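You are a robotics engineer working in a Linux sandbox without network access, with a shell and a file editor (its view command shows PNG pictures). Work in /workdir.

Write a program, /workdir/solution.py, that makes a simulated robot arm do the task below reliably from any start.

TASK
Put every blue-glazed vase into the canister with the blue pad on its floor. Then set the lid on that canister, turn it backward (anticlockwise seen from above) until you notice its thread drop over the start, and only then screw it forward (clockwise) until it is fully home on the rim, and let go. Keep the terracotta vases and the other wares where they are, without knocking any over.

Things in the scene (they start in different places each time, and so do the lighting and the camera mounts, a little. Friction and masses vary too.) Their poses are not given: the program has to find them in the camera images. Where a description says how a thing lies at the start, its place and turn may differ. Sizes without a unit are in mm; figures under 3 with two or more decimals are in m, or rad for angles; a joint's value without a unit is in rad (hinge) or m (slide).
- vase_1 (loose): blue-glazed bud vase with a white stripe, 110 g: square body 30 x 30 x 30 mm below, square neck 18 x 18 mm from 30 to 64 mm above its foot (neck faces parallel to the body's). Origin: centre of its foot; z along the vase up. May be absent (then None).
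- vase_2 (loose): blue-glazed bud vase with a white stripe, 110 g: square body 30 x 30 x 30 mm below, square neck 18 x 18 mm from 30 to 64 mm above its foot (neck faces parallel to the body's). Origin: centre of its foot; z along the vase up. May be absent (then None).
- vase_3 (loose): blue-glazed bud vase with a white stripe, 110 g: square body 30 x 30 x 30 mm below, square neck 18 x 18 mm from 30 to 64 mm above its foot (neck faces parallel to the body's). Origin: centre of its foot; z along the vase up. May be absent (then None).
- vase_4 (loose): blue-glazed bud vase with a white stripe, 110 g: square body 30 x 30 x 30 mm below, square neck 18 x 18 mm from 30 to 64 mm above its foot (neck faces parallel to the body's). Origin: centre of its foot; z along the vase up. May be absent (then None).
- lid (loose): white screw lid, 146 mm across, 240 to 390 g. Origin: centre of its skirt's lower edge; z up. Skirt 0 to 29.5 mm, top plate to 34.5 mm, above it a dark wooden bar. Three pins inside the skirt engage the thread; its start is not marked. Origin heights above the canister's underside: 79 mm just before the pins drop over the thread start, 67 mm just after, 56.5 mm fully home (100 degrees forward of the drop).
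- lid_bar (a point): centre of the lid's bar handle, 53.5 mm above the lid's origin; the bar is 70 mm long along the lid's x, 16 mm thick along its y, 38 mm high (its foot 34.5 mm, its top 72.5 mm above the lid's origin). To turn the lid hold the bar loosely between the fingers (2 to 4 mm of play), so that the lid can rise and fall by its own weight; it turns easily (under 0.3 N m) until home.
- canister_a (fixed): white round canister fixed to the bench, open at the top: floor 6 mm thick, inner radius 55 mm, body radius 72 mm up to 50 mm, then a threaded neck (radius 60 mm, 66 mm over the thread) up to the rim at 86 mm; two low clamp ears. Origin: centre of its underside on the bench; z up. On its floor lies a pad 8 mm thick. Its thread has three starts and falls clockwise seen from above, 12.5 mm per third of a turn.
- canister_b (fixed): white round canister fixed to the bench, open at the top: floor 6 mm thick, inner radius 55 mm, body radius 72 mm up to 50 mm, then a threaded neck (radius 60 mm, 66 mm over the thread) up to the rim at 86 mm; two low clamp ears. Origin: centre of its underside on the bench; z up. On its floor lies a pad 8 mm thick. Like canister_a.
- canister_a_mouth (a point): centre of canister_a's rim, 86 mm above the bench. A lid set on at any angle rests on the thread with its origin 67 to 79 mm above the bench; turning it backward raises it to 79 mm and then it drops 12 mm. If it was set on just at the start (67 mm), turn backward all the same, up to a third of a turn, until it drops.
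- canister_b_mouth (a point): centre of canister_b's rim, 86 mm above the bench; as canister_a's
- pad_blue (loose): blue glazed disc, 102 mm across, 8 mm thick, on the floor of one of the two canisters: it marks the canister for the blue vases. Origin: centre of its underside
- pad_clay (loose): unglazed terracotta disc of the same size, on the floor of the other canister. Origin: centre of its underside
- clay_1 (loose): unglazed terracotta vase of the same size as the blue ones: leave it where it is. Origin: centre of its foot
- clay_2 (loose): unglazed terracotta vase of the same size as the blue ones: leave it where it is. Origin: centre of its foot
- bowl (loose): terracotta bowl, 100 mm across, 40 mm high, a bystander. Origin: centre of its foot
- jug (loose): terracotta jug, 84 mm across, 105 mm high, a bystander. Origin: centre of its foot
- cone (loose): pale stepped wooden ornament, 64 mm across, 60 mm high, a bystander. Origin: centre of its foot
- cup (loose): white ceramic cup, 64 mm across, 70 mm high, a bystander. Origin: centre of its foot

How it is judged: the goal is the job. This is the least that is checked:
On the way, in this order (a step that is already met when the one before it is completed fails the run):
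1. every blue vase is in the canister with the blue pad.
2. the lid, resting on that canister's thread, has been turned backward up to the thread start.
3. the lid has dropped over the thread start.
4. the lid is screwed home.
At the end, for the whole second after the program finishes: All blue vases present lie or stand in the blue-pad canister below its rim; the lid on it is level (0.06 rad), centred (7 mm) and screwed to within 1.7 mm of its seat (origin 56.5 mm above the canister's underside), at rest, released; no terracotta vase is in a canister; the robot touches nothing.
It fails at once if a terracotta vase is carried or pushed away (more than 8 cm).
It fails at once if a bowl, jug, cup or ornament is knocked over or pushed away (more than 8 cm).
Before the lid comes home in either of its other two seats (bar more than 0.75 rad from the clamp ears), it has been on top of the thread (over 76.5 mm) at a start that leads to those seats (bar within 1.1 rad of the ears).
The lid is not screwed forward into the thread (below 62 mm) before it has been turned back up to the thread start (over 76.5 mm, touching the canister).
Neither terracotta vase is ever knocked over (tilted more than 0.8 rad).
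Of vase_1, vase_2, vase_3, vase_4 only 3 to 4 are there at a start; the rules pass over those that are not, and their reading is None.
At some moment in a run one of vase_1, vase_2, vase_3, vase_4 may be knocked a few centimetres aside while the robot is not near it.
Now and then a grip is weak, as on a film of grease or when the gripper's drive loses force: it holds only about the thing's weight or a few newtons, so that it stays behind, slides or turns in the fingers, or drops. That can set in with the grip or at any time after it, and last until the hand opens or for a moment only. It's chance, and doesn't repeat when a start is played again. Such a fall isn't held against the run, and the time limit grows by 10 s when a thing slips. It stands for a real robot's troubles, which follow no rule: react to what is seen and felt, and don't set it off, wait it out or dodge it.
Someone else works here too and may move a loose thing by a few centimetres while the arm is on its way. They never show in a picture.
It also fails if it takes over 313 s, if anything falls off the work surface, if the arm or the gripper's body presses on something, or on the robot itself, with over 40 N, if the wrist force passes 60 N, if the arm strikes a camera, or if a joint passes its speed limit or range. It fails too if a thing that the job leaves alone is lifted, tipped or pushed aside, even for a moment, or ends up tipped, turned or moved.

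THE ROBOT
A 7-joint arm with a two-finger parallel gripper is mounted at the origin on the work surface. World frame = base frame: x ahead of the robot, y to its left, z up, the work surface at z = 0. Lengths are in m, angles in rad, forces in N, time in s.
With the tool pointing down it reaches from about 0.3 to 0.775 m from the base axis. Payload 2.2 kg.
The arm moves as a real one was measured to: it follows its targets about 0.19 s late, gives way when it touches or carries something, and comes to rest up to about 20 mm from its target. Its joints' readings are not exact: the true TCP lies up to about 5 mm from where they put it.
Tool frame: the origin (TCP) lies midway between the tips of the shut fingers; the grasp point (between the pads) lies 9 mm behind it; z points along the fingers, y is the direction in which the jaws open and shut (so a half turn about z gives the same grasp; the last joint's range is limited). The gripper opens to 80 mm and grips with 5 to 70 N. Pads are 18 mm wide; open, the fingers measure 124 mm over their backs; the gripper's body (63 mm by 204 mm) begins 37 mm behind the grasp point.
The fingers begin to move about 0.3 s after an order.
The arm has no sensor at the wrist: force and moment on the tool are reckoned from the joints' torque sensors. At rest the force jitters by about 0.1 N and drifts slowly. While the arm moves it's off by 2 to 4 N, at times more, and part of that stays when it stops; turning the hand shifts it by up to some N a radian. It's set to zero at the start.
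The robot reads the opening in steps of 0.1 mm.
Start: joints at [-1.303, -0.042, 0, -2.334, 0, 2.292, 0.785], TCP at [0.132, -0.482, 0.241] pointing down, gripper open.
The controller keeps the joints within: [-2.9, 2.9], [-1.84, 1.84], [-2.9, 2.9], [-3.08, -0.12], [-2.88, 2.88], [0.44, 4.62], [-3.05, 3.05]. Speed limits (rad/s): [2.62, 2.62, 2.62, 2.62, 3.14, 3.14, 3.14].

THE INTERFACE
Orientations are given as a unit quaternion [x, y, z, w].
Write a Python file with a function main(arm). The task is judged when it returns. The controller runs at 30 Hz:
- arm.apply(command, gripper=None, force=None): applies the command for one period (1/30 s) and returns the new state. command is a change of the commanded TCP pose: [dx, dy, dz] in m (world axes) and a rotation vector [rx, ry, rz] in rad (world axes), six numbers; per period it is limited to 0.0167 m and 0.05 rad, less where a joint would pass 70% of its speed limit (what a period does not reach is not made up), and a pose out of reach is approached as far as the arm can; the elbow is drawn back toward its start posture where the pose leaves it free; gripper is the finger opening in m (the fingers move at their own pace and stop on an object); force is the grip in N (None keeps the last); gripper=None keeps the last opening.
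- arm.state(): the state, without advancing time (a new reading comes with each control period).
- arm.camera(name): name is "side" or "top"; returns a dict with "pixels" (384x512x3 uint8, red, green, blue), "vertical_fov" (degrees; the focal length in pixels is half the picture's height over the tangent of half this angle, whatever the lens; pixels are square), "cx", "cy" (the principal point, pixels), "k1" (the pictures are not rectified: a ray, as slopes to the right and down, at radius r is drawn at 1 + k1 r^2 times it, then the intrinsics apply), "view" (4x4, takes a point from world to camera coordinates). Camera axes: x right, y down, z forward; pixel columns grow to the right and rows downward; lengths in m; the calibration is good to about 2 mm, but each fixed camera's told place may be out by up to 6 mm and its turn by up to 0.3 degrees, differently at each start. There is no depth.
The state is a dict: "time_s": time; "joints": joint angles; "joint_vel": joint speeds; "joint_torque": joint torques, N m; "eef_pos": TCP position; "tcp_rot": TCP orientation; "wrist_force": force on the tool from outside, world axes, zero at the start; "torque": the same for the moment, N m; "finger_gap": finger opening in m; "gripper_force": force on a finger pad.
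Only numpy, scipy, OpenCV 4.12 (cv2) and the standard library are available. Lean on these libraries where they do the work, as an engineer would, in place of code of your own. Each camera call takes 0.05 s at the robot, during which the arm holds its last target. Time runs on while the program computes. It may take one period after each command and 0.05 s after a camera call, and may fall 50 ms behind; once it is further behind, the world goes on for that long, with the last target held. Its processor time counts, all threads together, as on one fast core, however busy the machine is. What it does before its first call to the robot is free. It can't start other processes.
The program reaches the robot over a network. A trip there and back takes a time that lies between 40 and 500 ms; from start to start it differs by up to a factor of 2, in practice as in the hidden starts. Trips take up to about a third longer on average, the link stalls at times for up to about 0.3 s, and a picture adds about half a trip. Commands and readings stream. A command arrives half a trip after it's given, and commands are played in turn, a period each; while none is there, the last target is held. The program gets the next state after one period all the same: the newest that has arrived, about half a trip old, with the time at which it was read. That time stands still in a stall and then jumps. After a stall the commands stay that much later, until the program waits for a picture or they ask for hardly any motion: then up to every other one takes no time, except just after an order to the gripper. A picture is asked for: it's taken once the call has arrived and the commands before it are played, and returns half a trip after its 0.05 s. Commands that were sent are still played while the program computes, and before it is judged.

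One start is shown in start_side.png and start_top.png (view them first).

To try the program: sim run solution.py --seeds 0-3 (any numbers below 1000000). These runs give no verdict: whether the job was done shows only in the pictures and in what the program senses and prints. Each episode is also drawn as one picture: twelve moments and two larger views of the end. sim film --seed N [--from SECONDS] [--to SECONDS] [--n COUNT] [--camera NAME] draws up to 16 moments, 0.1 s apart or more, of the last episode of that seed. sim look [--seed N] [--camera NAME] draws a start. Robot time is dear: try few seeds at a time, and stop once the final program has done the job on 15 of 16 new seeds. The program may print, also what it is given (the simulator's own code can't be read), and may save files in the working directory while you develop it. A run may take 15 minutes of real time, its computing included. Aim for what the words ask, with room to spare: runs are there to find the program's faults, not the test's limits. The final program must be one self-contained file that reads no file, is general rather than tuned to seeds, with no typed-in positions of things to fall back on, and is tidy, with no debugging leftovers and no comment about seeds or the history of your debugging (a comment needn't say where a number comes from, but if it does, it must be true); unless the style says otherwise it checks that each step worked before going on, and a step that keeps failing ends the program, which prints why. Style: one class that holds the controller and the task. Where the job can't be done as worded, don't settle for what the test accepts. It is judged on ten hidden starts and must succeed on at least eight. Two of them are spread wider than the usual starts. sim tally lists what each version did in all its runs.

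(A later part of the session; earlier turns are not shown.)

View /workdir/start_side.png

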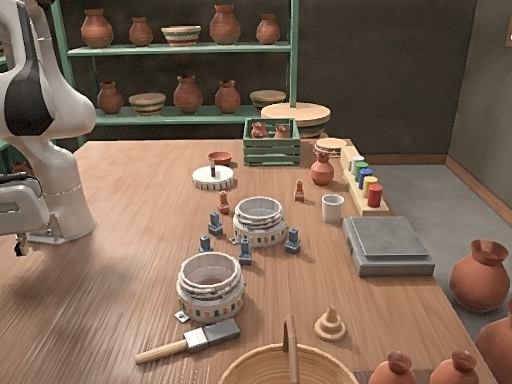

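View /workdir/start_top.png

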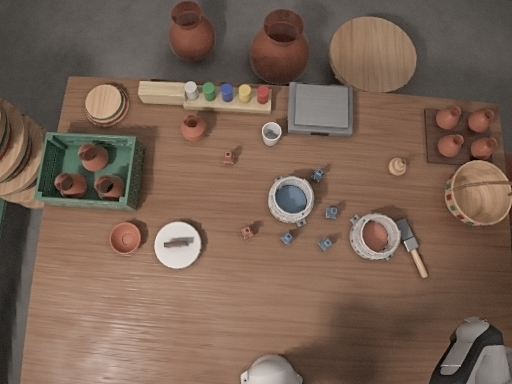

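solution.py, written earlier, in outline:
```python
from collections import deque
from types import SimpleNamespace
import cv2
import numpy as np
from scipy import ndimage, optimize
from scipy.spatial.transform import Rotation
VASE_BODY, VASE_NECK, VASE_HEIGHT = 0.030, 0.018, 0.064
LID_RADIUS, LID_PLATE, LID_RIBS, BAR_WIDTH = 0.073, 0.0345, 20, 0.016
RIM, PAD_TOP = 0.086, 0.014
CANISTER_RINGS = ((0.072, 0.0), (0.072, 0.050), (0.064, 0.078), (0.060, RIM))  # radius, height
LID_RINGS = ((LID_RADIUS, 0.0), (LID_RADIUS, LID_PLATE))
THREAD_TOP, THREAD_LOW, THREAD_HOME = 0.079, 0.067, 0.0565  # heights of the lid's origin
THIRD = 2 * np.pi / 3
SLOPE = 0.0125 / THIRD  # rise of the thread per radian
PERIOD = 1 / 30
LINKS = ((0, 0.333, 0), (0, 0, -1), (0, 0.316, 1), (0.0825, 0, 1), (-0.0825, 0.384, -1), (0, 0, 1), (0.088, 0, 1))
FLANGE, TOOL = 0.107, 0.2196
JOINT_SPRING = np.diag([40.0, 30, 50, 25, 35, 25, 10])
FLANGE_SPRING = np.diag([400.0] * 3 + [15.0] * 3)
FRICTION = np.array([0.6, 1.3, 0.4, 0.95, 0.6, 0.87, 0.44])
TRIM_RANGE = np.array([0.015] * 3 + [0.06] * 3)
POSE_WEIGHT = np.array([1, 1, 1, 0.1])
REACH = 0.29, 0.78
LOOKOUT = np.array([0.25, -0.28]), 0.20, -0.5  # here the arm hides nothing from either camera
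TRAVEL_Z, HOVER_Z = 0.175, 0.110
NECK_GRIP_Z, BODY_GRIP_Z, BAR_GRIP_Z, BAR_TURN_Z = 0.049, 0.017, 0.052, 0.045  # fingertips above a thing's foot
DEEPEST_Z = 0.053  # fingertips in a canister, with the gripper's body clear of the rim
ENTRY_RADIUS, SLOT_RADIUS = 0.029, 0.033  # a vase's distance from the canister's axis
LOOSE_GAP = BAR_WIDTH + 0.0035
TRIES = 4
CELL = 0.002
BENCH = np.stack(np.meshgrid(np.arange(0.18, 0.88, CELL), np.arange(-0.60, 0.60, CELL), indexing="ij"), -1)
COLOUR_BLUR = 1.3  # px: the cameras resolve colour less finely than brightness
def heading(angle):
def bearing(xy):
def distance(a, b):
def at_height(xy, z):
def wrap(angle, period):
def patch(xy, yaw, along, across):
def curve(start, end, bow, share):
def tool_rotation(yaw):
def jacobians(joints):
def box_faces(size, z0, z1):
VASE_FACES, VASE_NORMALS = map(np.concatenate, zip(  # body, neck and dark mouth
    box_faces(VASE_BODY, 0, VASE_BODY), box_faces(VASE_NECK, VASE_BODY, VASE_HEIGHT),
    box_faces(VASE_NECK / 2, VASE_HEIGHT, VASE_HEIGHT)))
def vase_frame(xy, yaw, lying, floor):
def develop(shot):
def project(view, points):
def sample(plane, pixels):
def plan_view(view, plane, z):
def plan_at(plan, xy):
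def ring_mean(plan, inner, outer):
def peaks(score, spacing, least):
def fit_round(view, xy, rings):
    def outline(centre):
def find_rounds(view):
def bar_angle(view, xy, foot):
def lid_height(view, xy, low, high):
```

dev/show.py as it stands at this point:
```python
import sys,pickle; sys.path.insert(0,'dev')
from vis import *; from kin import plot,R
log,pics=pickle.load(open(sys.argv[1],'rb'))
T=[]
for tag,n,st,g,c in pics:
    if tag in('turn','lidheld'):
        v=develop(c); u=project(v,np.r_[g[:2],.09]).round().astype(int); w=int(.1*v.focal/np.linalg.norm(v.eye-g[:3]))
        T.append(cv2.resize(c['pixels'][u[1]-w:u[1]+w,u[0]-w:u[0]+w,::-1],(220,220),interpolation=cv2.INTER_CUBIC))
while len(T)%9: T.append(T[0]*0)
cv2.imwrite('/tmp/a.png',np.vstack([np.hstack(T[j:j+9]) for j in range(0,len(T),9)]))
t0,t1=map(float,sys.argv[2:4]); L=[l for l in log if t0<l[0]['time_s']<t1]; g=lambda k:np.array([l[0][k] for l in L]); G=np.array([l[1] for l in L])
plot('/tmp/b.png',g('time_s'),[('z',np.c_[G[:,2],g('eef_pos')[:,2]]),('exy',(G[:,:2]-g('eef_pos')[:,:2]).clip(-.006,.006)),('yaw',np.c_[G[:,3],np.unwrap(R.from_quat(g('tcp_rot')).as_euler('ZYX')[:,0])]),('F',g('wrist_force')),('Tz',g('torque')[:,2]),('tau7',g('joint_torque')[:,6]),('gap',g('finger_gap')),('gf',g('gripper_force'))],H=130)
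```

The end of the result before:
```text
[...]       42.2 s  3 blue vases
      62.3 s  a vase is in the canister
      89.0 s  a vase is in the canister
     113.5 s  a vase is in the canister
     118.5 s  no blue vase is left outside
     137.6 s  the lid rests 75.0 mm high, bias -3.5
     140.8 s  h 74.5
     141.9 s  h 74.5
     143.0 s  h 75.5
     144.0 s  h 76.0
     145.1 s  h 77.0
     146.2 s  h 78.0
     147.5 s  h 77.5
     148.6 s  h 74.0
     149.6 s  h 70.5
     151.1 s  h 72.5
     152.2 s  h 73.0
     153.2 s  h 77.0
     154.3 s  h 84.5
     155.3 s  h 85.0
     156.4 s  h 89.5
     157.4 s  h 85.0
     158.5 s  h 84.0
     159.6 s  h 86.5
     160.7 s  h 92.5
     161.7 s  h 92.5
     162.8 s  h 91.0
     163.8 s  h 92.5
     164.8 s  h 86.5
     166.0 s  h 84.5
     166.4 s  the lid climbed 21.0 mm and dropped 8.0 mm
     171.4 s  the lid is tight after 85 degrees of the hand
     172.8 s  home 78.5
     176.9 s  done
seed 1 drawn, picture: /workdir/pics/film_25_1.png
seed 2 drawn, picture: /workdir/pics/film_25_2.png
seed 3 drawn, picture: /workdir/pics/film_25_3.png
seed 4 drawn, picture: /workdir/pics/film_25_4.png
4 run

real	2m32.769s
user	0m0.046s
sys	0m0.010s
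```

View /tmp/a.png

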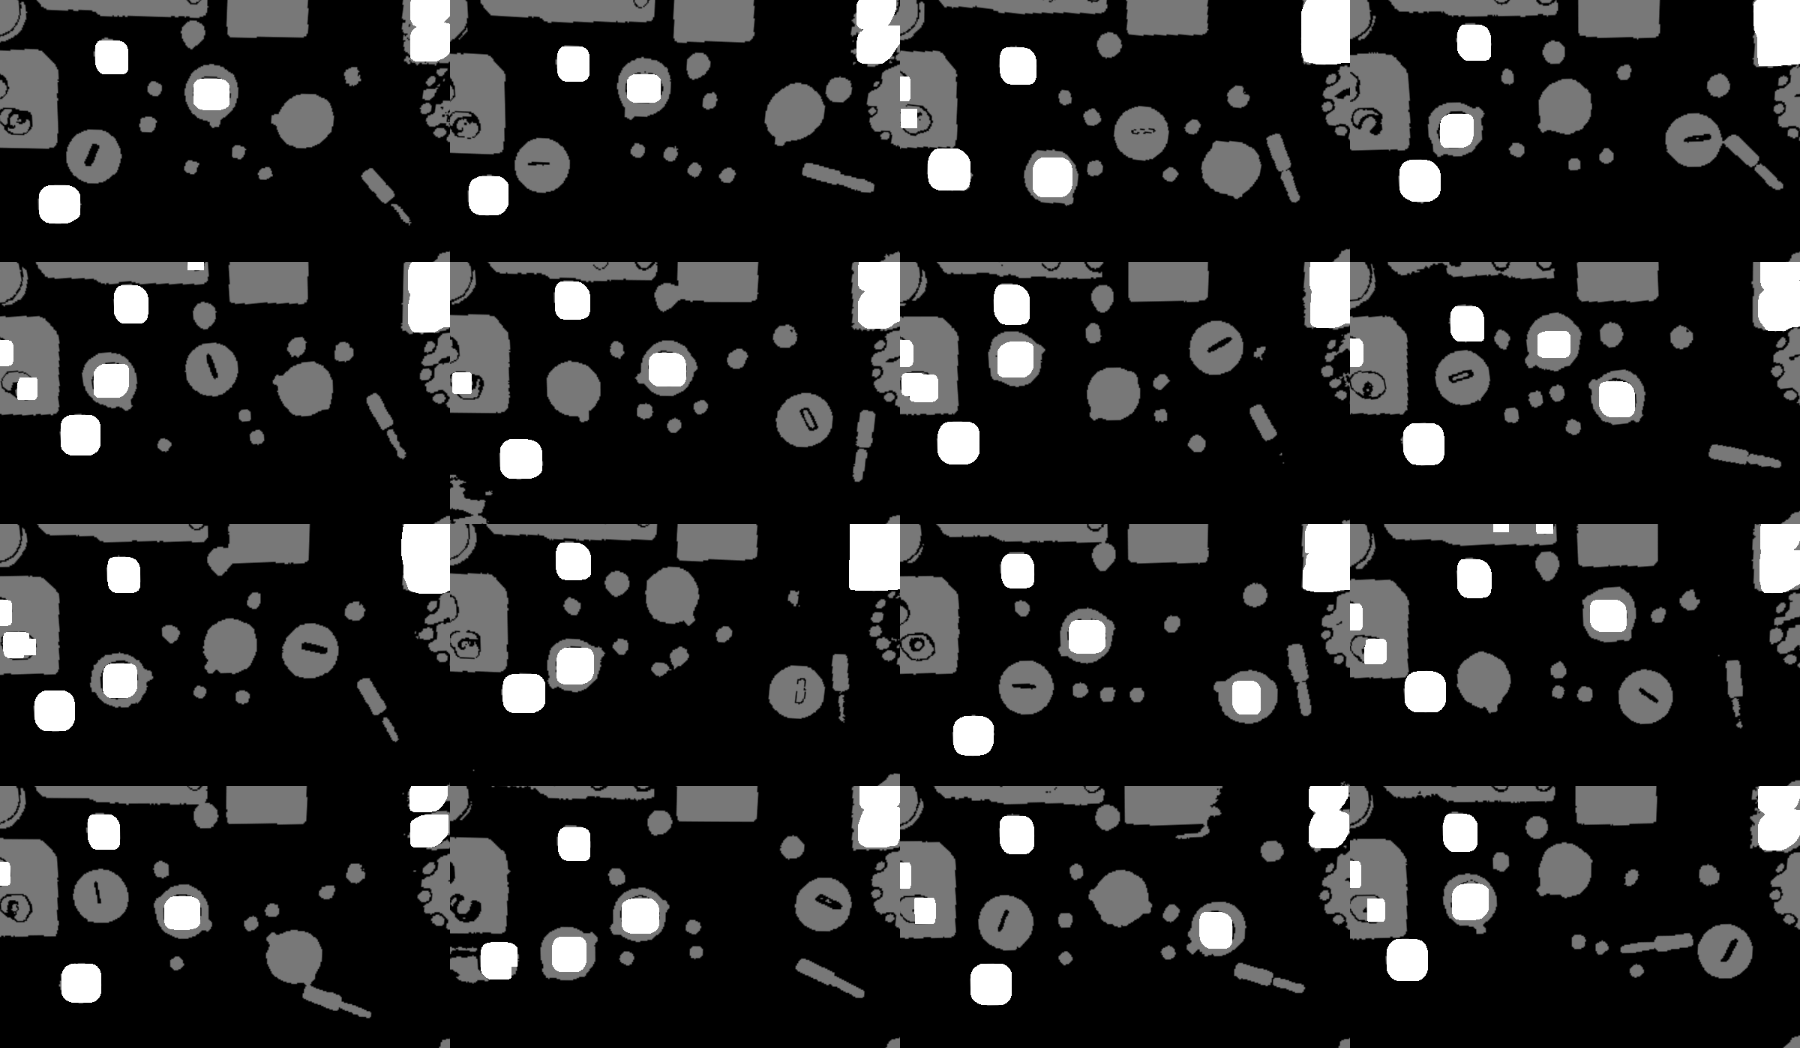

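```bash
cd /workdir; sed -i "s/if tag in('turn','lidheld')/if tag in('watch_lid','set_lid_on')/" dev/show.py
python3 dev/show.py data/a_2.pkl 155 181; cp /tmp/a.png /tmp/a2.png; cp /tmp/b.png /tmp/b2.png; python3 dev/show.py data/a_4.pkl 135 174; sim film --seed 1 --from 133 --to 141 --n 12
```

View /tmp/a2.png

View /tmp/b2.png

View /tmp/a.png

View /tmp/b.png

```text
picture: /workdir/pics/part_0_1.png
```

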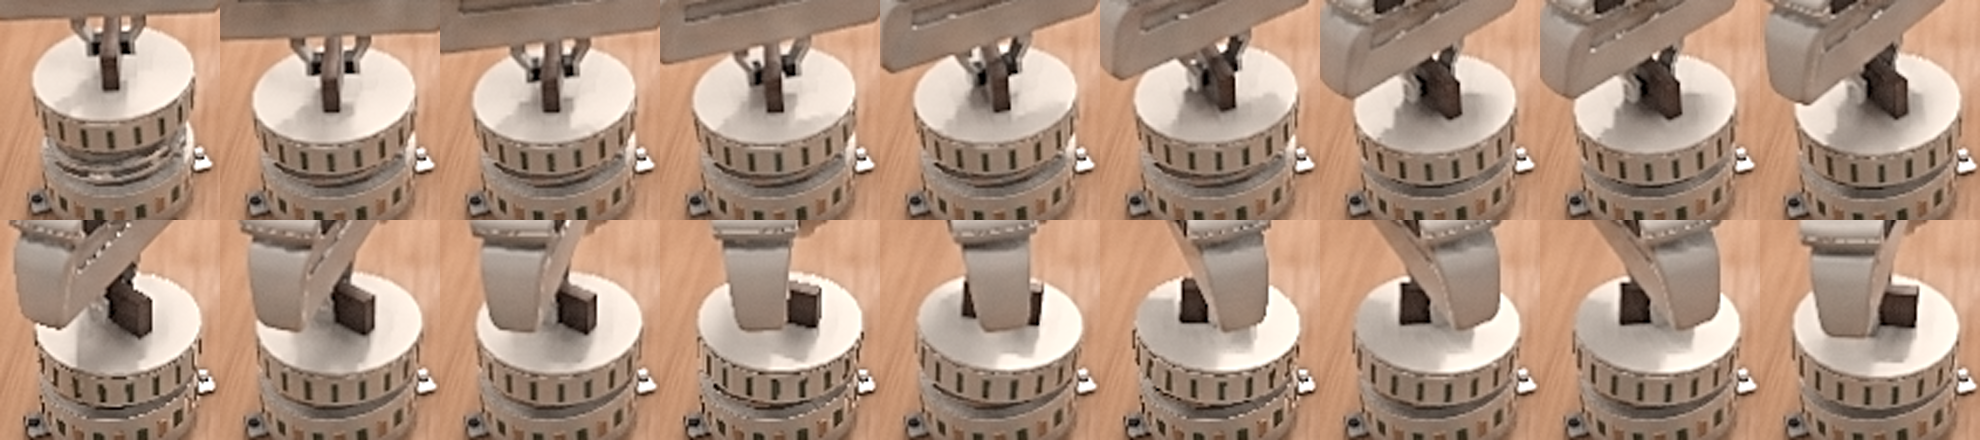

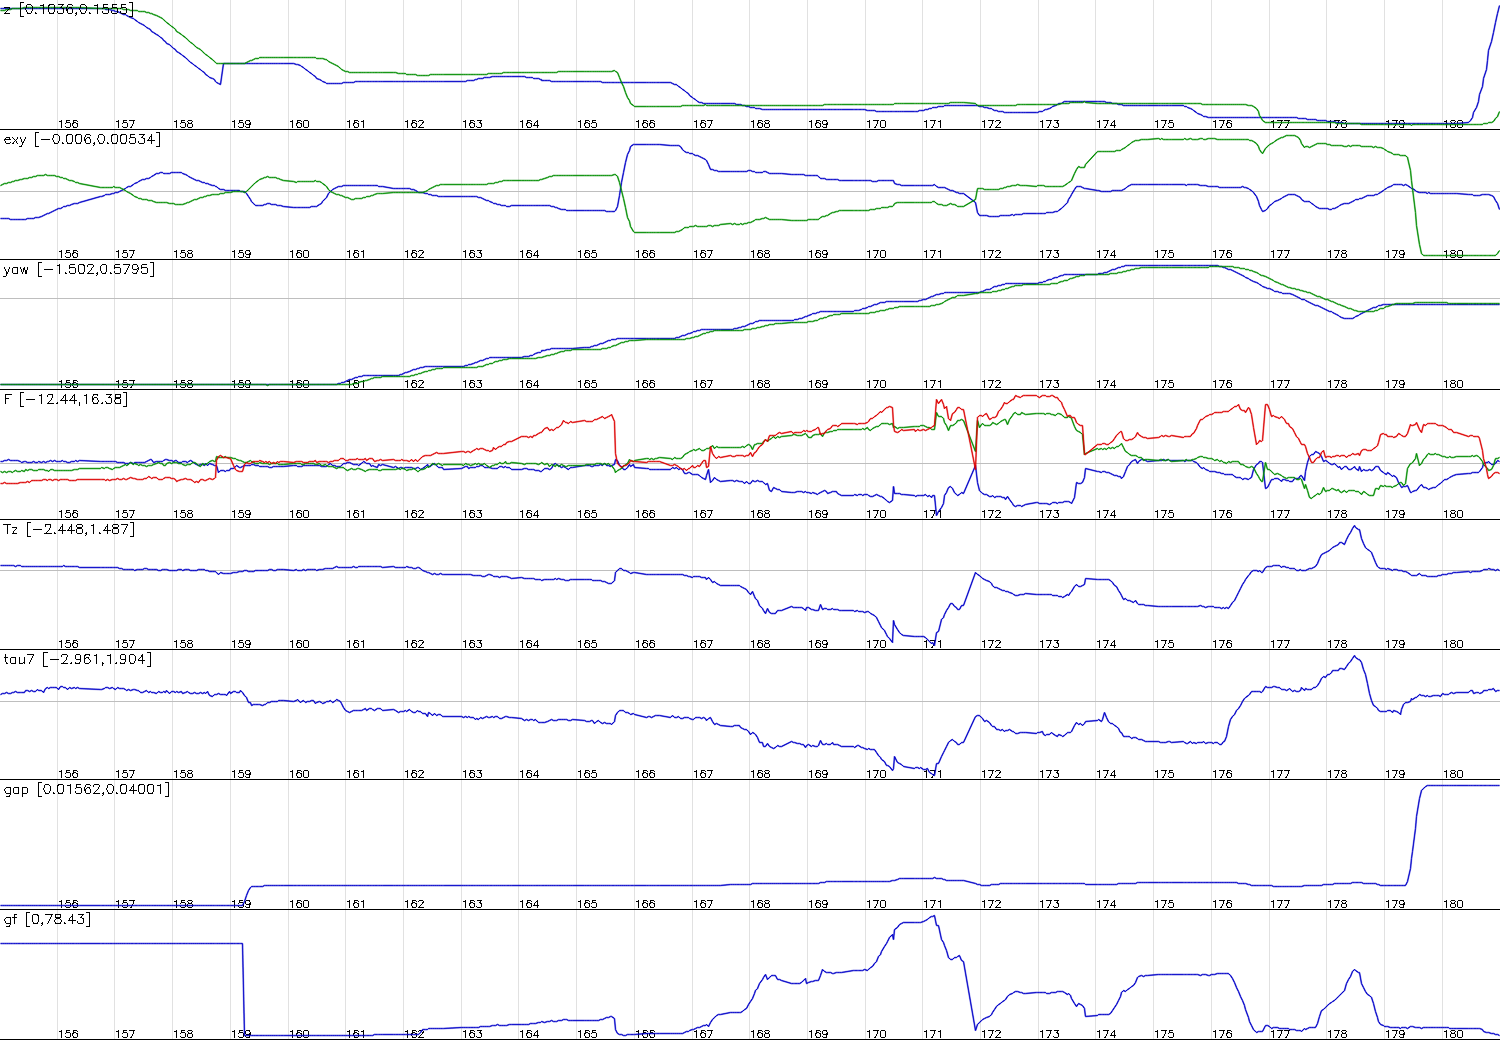

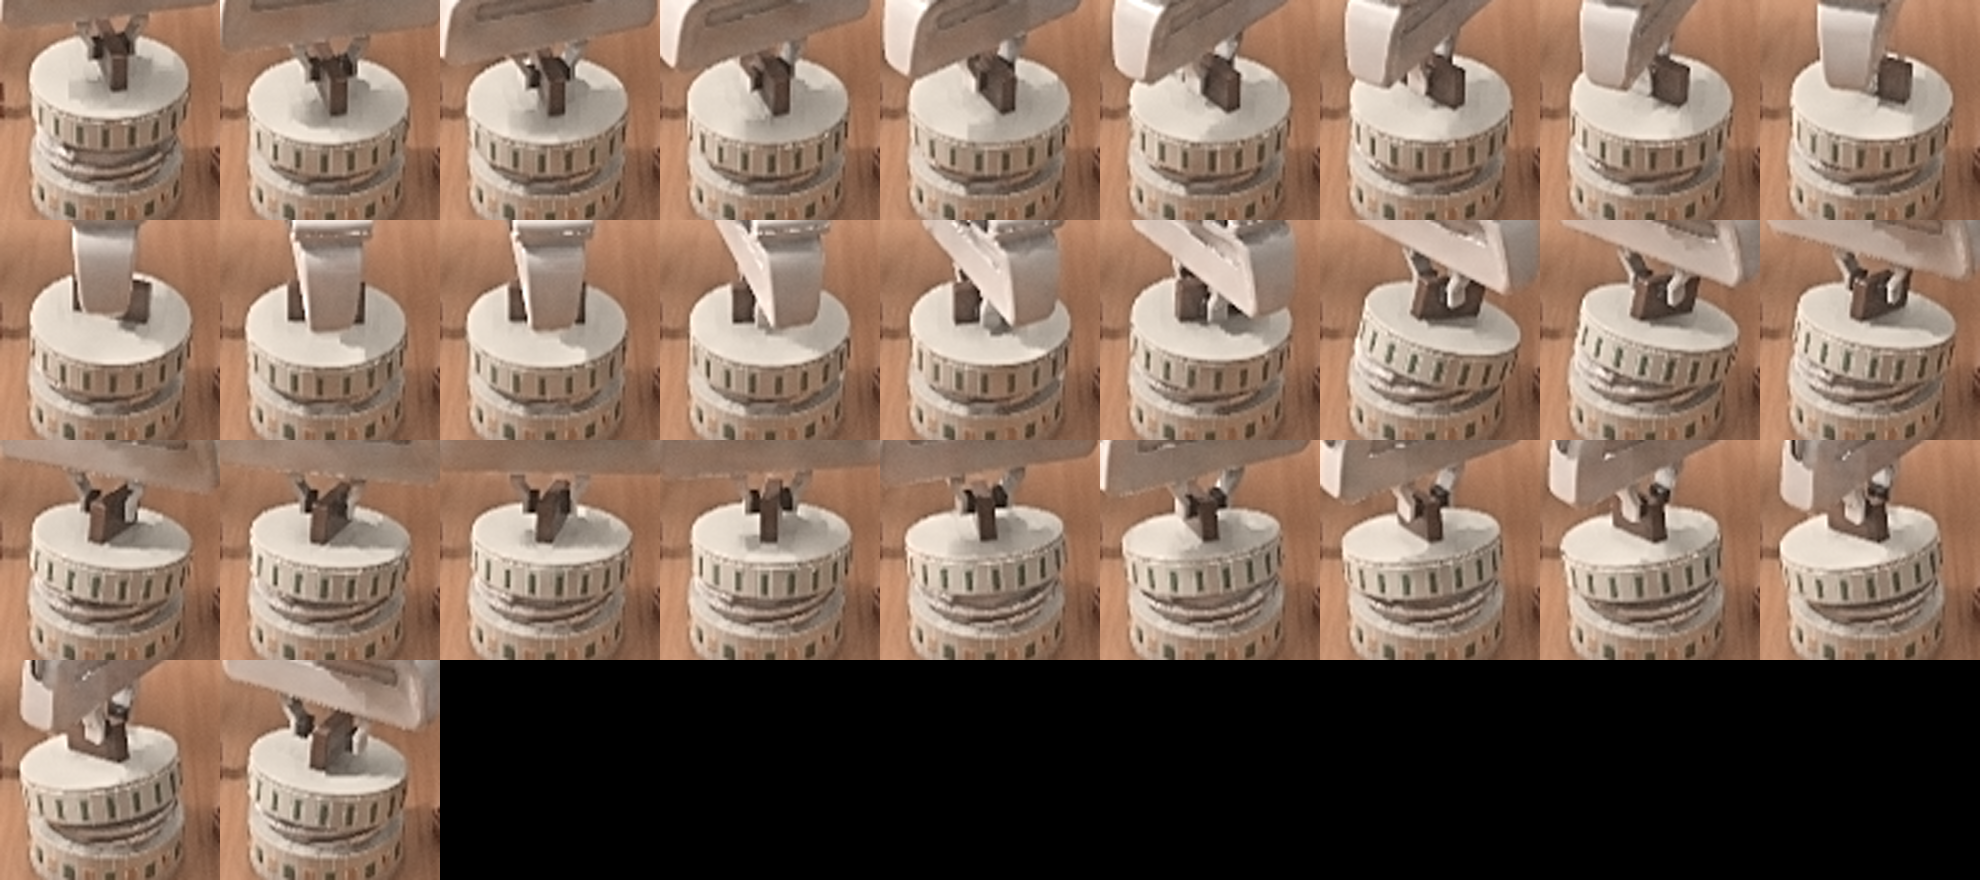

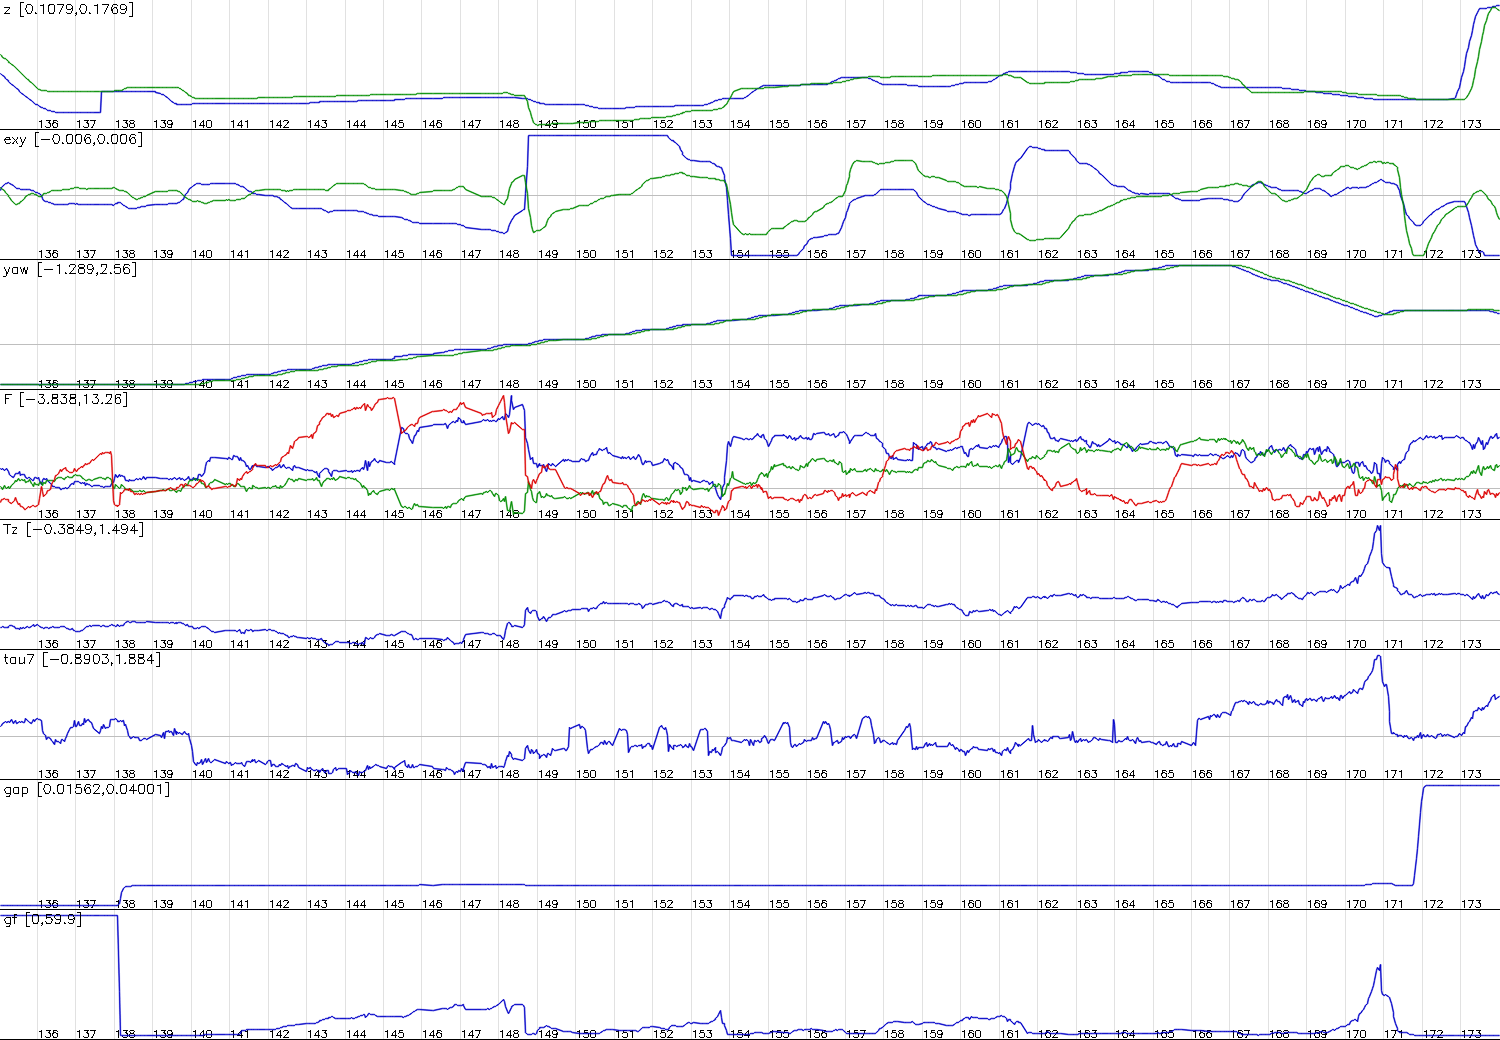

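View /workdir/pics/part_0_1.png

```bash
cd /workdir; python3 dev/show.py data/a_1.pkl 100 170; python3 - <<'E'
import sys,pickle; sys.path[:0]=['.']
from solution import *
log,pics=pickle.load(open('data/a_1.pkl','rb'))
r=None; T=[]
for tag,n,st,g,c in pics:
    if n=='top':
        v=develop(c); r=r or find_rounds(v)
        print(round(st['time_s'],1),[(x.xy.round(4).tolist(),round(x.yaw,2),x.lying) for x in find_vases(v,np.array([r['blue'],r['clay']]),r['lid'])])
        T.append(cv2.resize(c['pixels'][130:270,170:420,::-1],None,fx=2.5,fy=2.5,interpolation=cv2.INTER_CUBIC))
    elif tag=='pick': print('   pick',g.round(4))
cv2.imwrite('/tmp/a.png',np.vstack([np.hstack(T[:3]),np.hstack(T[3:6]),np.hstack(T[6:9])]))
E
```

View /tmp/b.png

View /tmp/a.png

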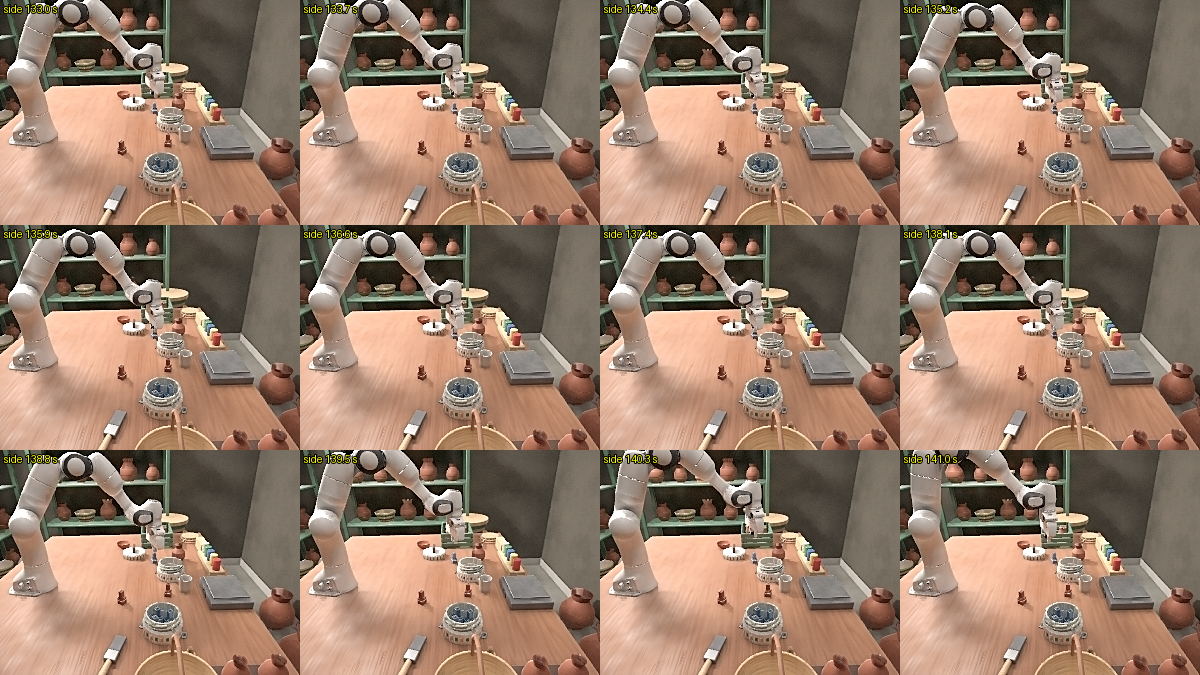

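```text
0.1 [([0.5701, 0.2529], np.float64(0.38), False), ([0.4739, 0.0089], np.float64(-0.16), False), ([0.4832, 0.0978], np.float64(1.17), False), ([0.4309, -0.0584], np.float64(1.0), False)]
40.6 [([0.5702, 0.2527], np.float64(0.35), False), ([0.4739, 0.0089], np.float64(1.39), False), ([0.4831, 0.0975], np.float64(1.12), False), ([0.431, -0.0583], np.float64(1.01), False)]
   pick [ 0.4773 -0.0027  0.11   -1.7556]
49.7 [([0.5703, 0.2529], np.float64(0.35), False), ([0.474, 0.009], np.float64(1.41), False), ([0.445, 0.1554], np.float64(1.12), False), ([0.4311, -0.0584], np.float64(0.98), False)]
74.7 [([0.5701, 0.2529], np.float64(0.38), False), ([0.4449, 0.1551], np.float64(1.14), False), ([0.4311, -0.0583], np.float64(1.03), False)]
   pick [0.4478 0.144  0.11   1.1383]
99.8 [([0.5704, 0.2528], np.float64(0.35), False), ([0.4309, -0.0583], np.float64(1.02), False)]
   pick [ 0.4343 -0.0704  0.11    1.0242]
125.8 [([0.5699, 0.2527], np.float64(0.35), False)]
   pick [0.573  0.2423 0.11   0.3484]
143.7 [([0.5696, 0.2548], np.float64(0.27), False)]
171.9 []
   pick [0.4452 0.3498 0.11   1.5882]
222.6 []
```

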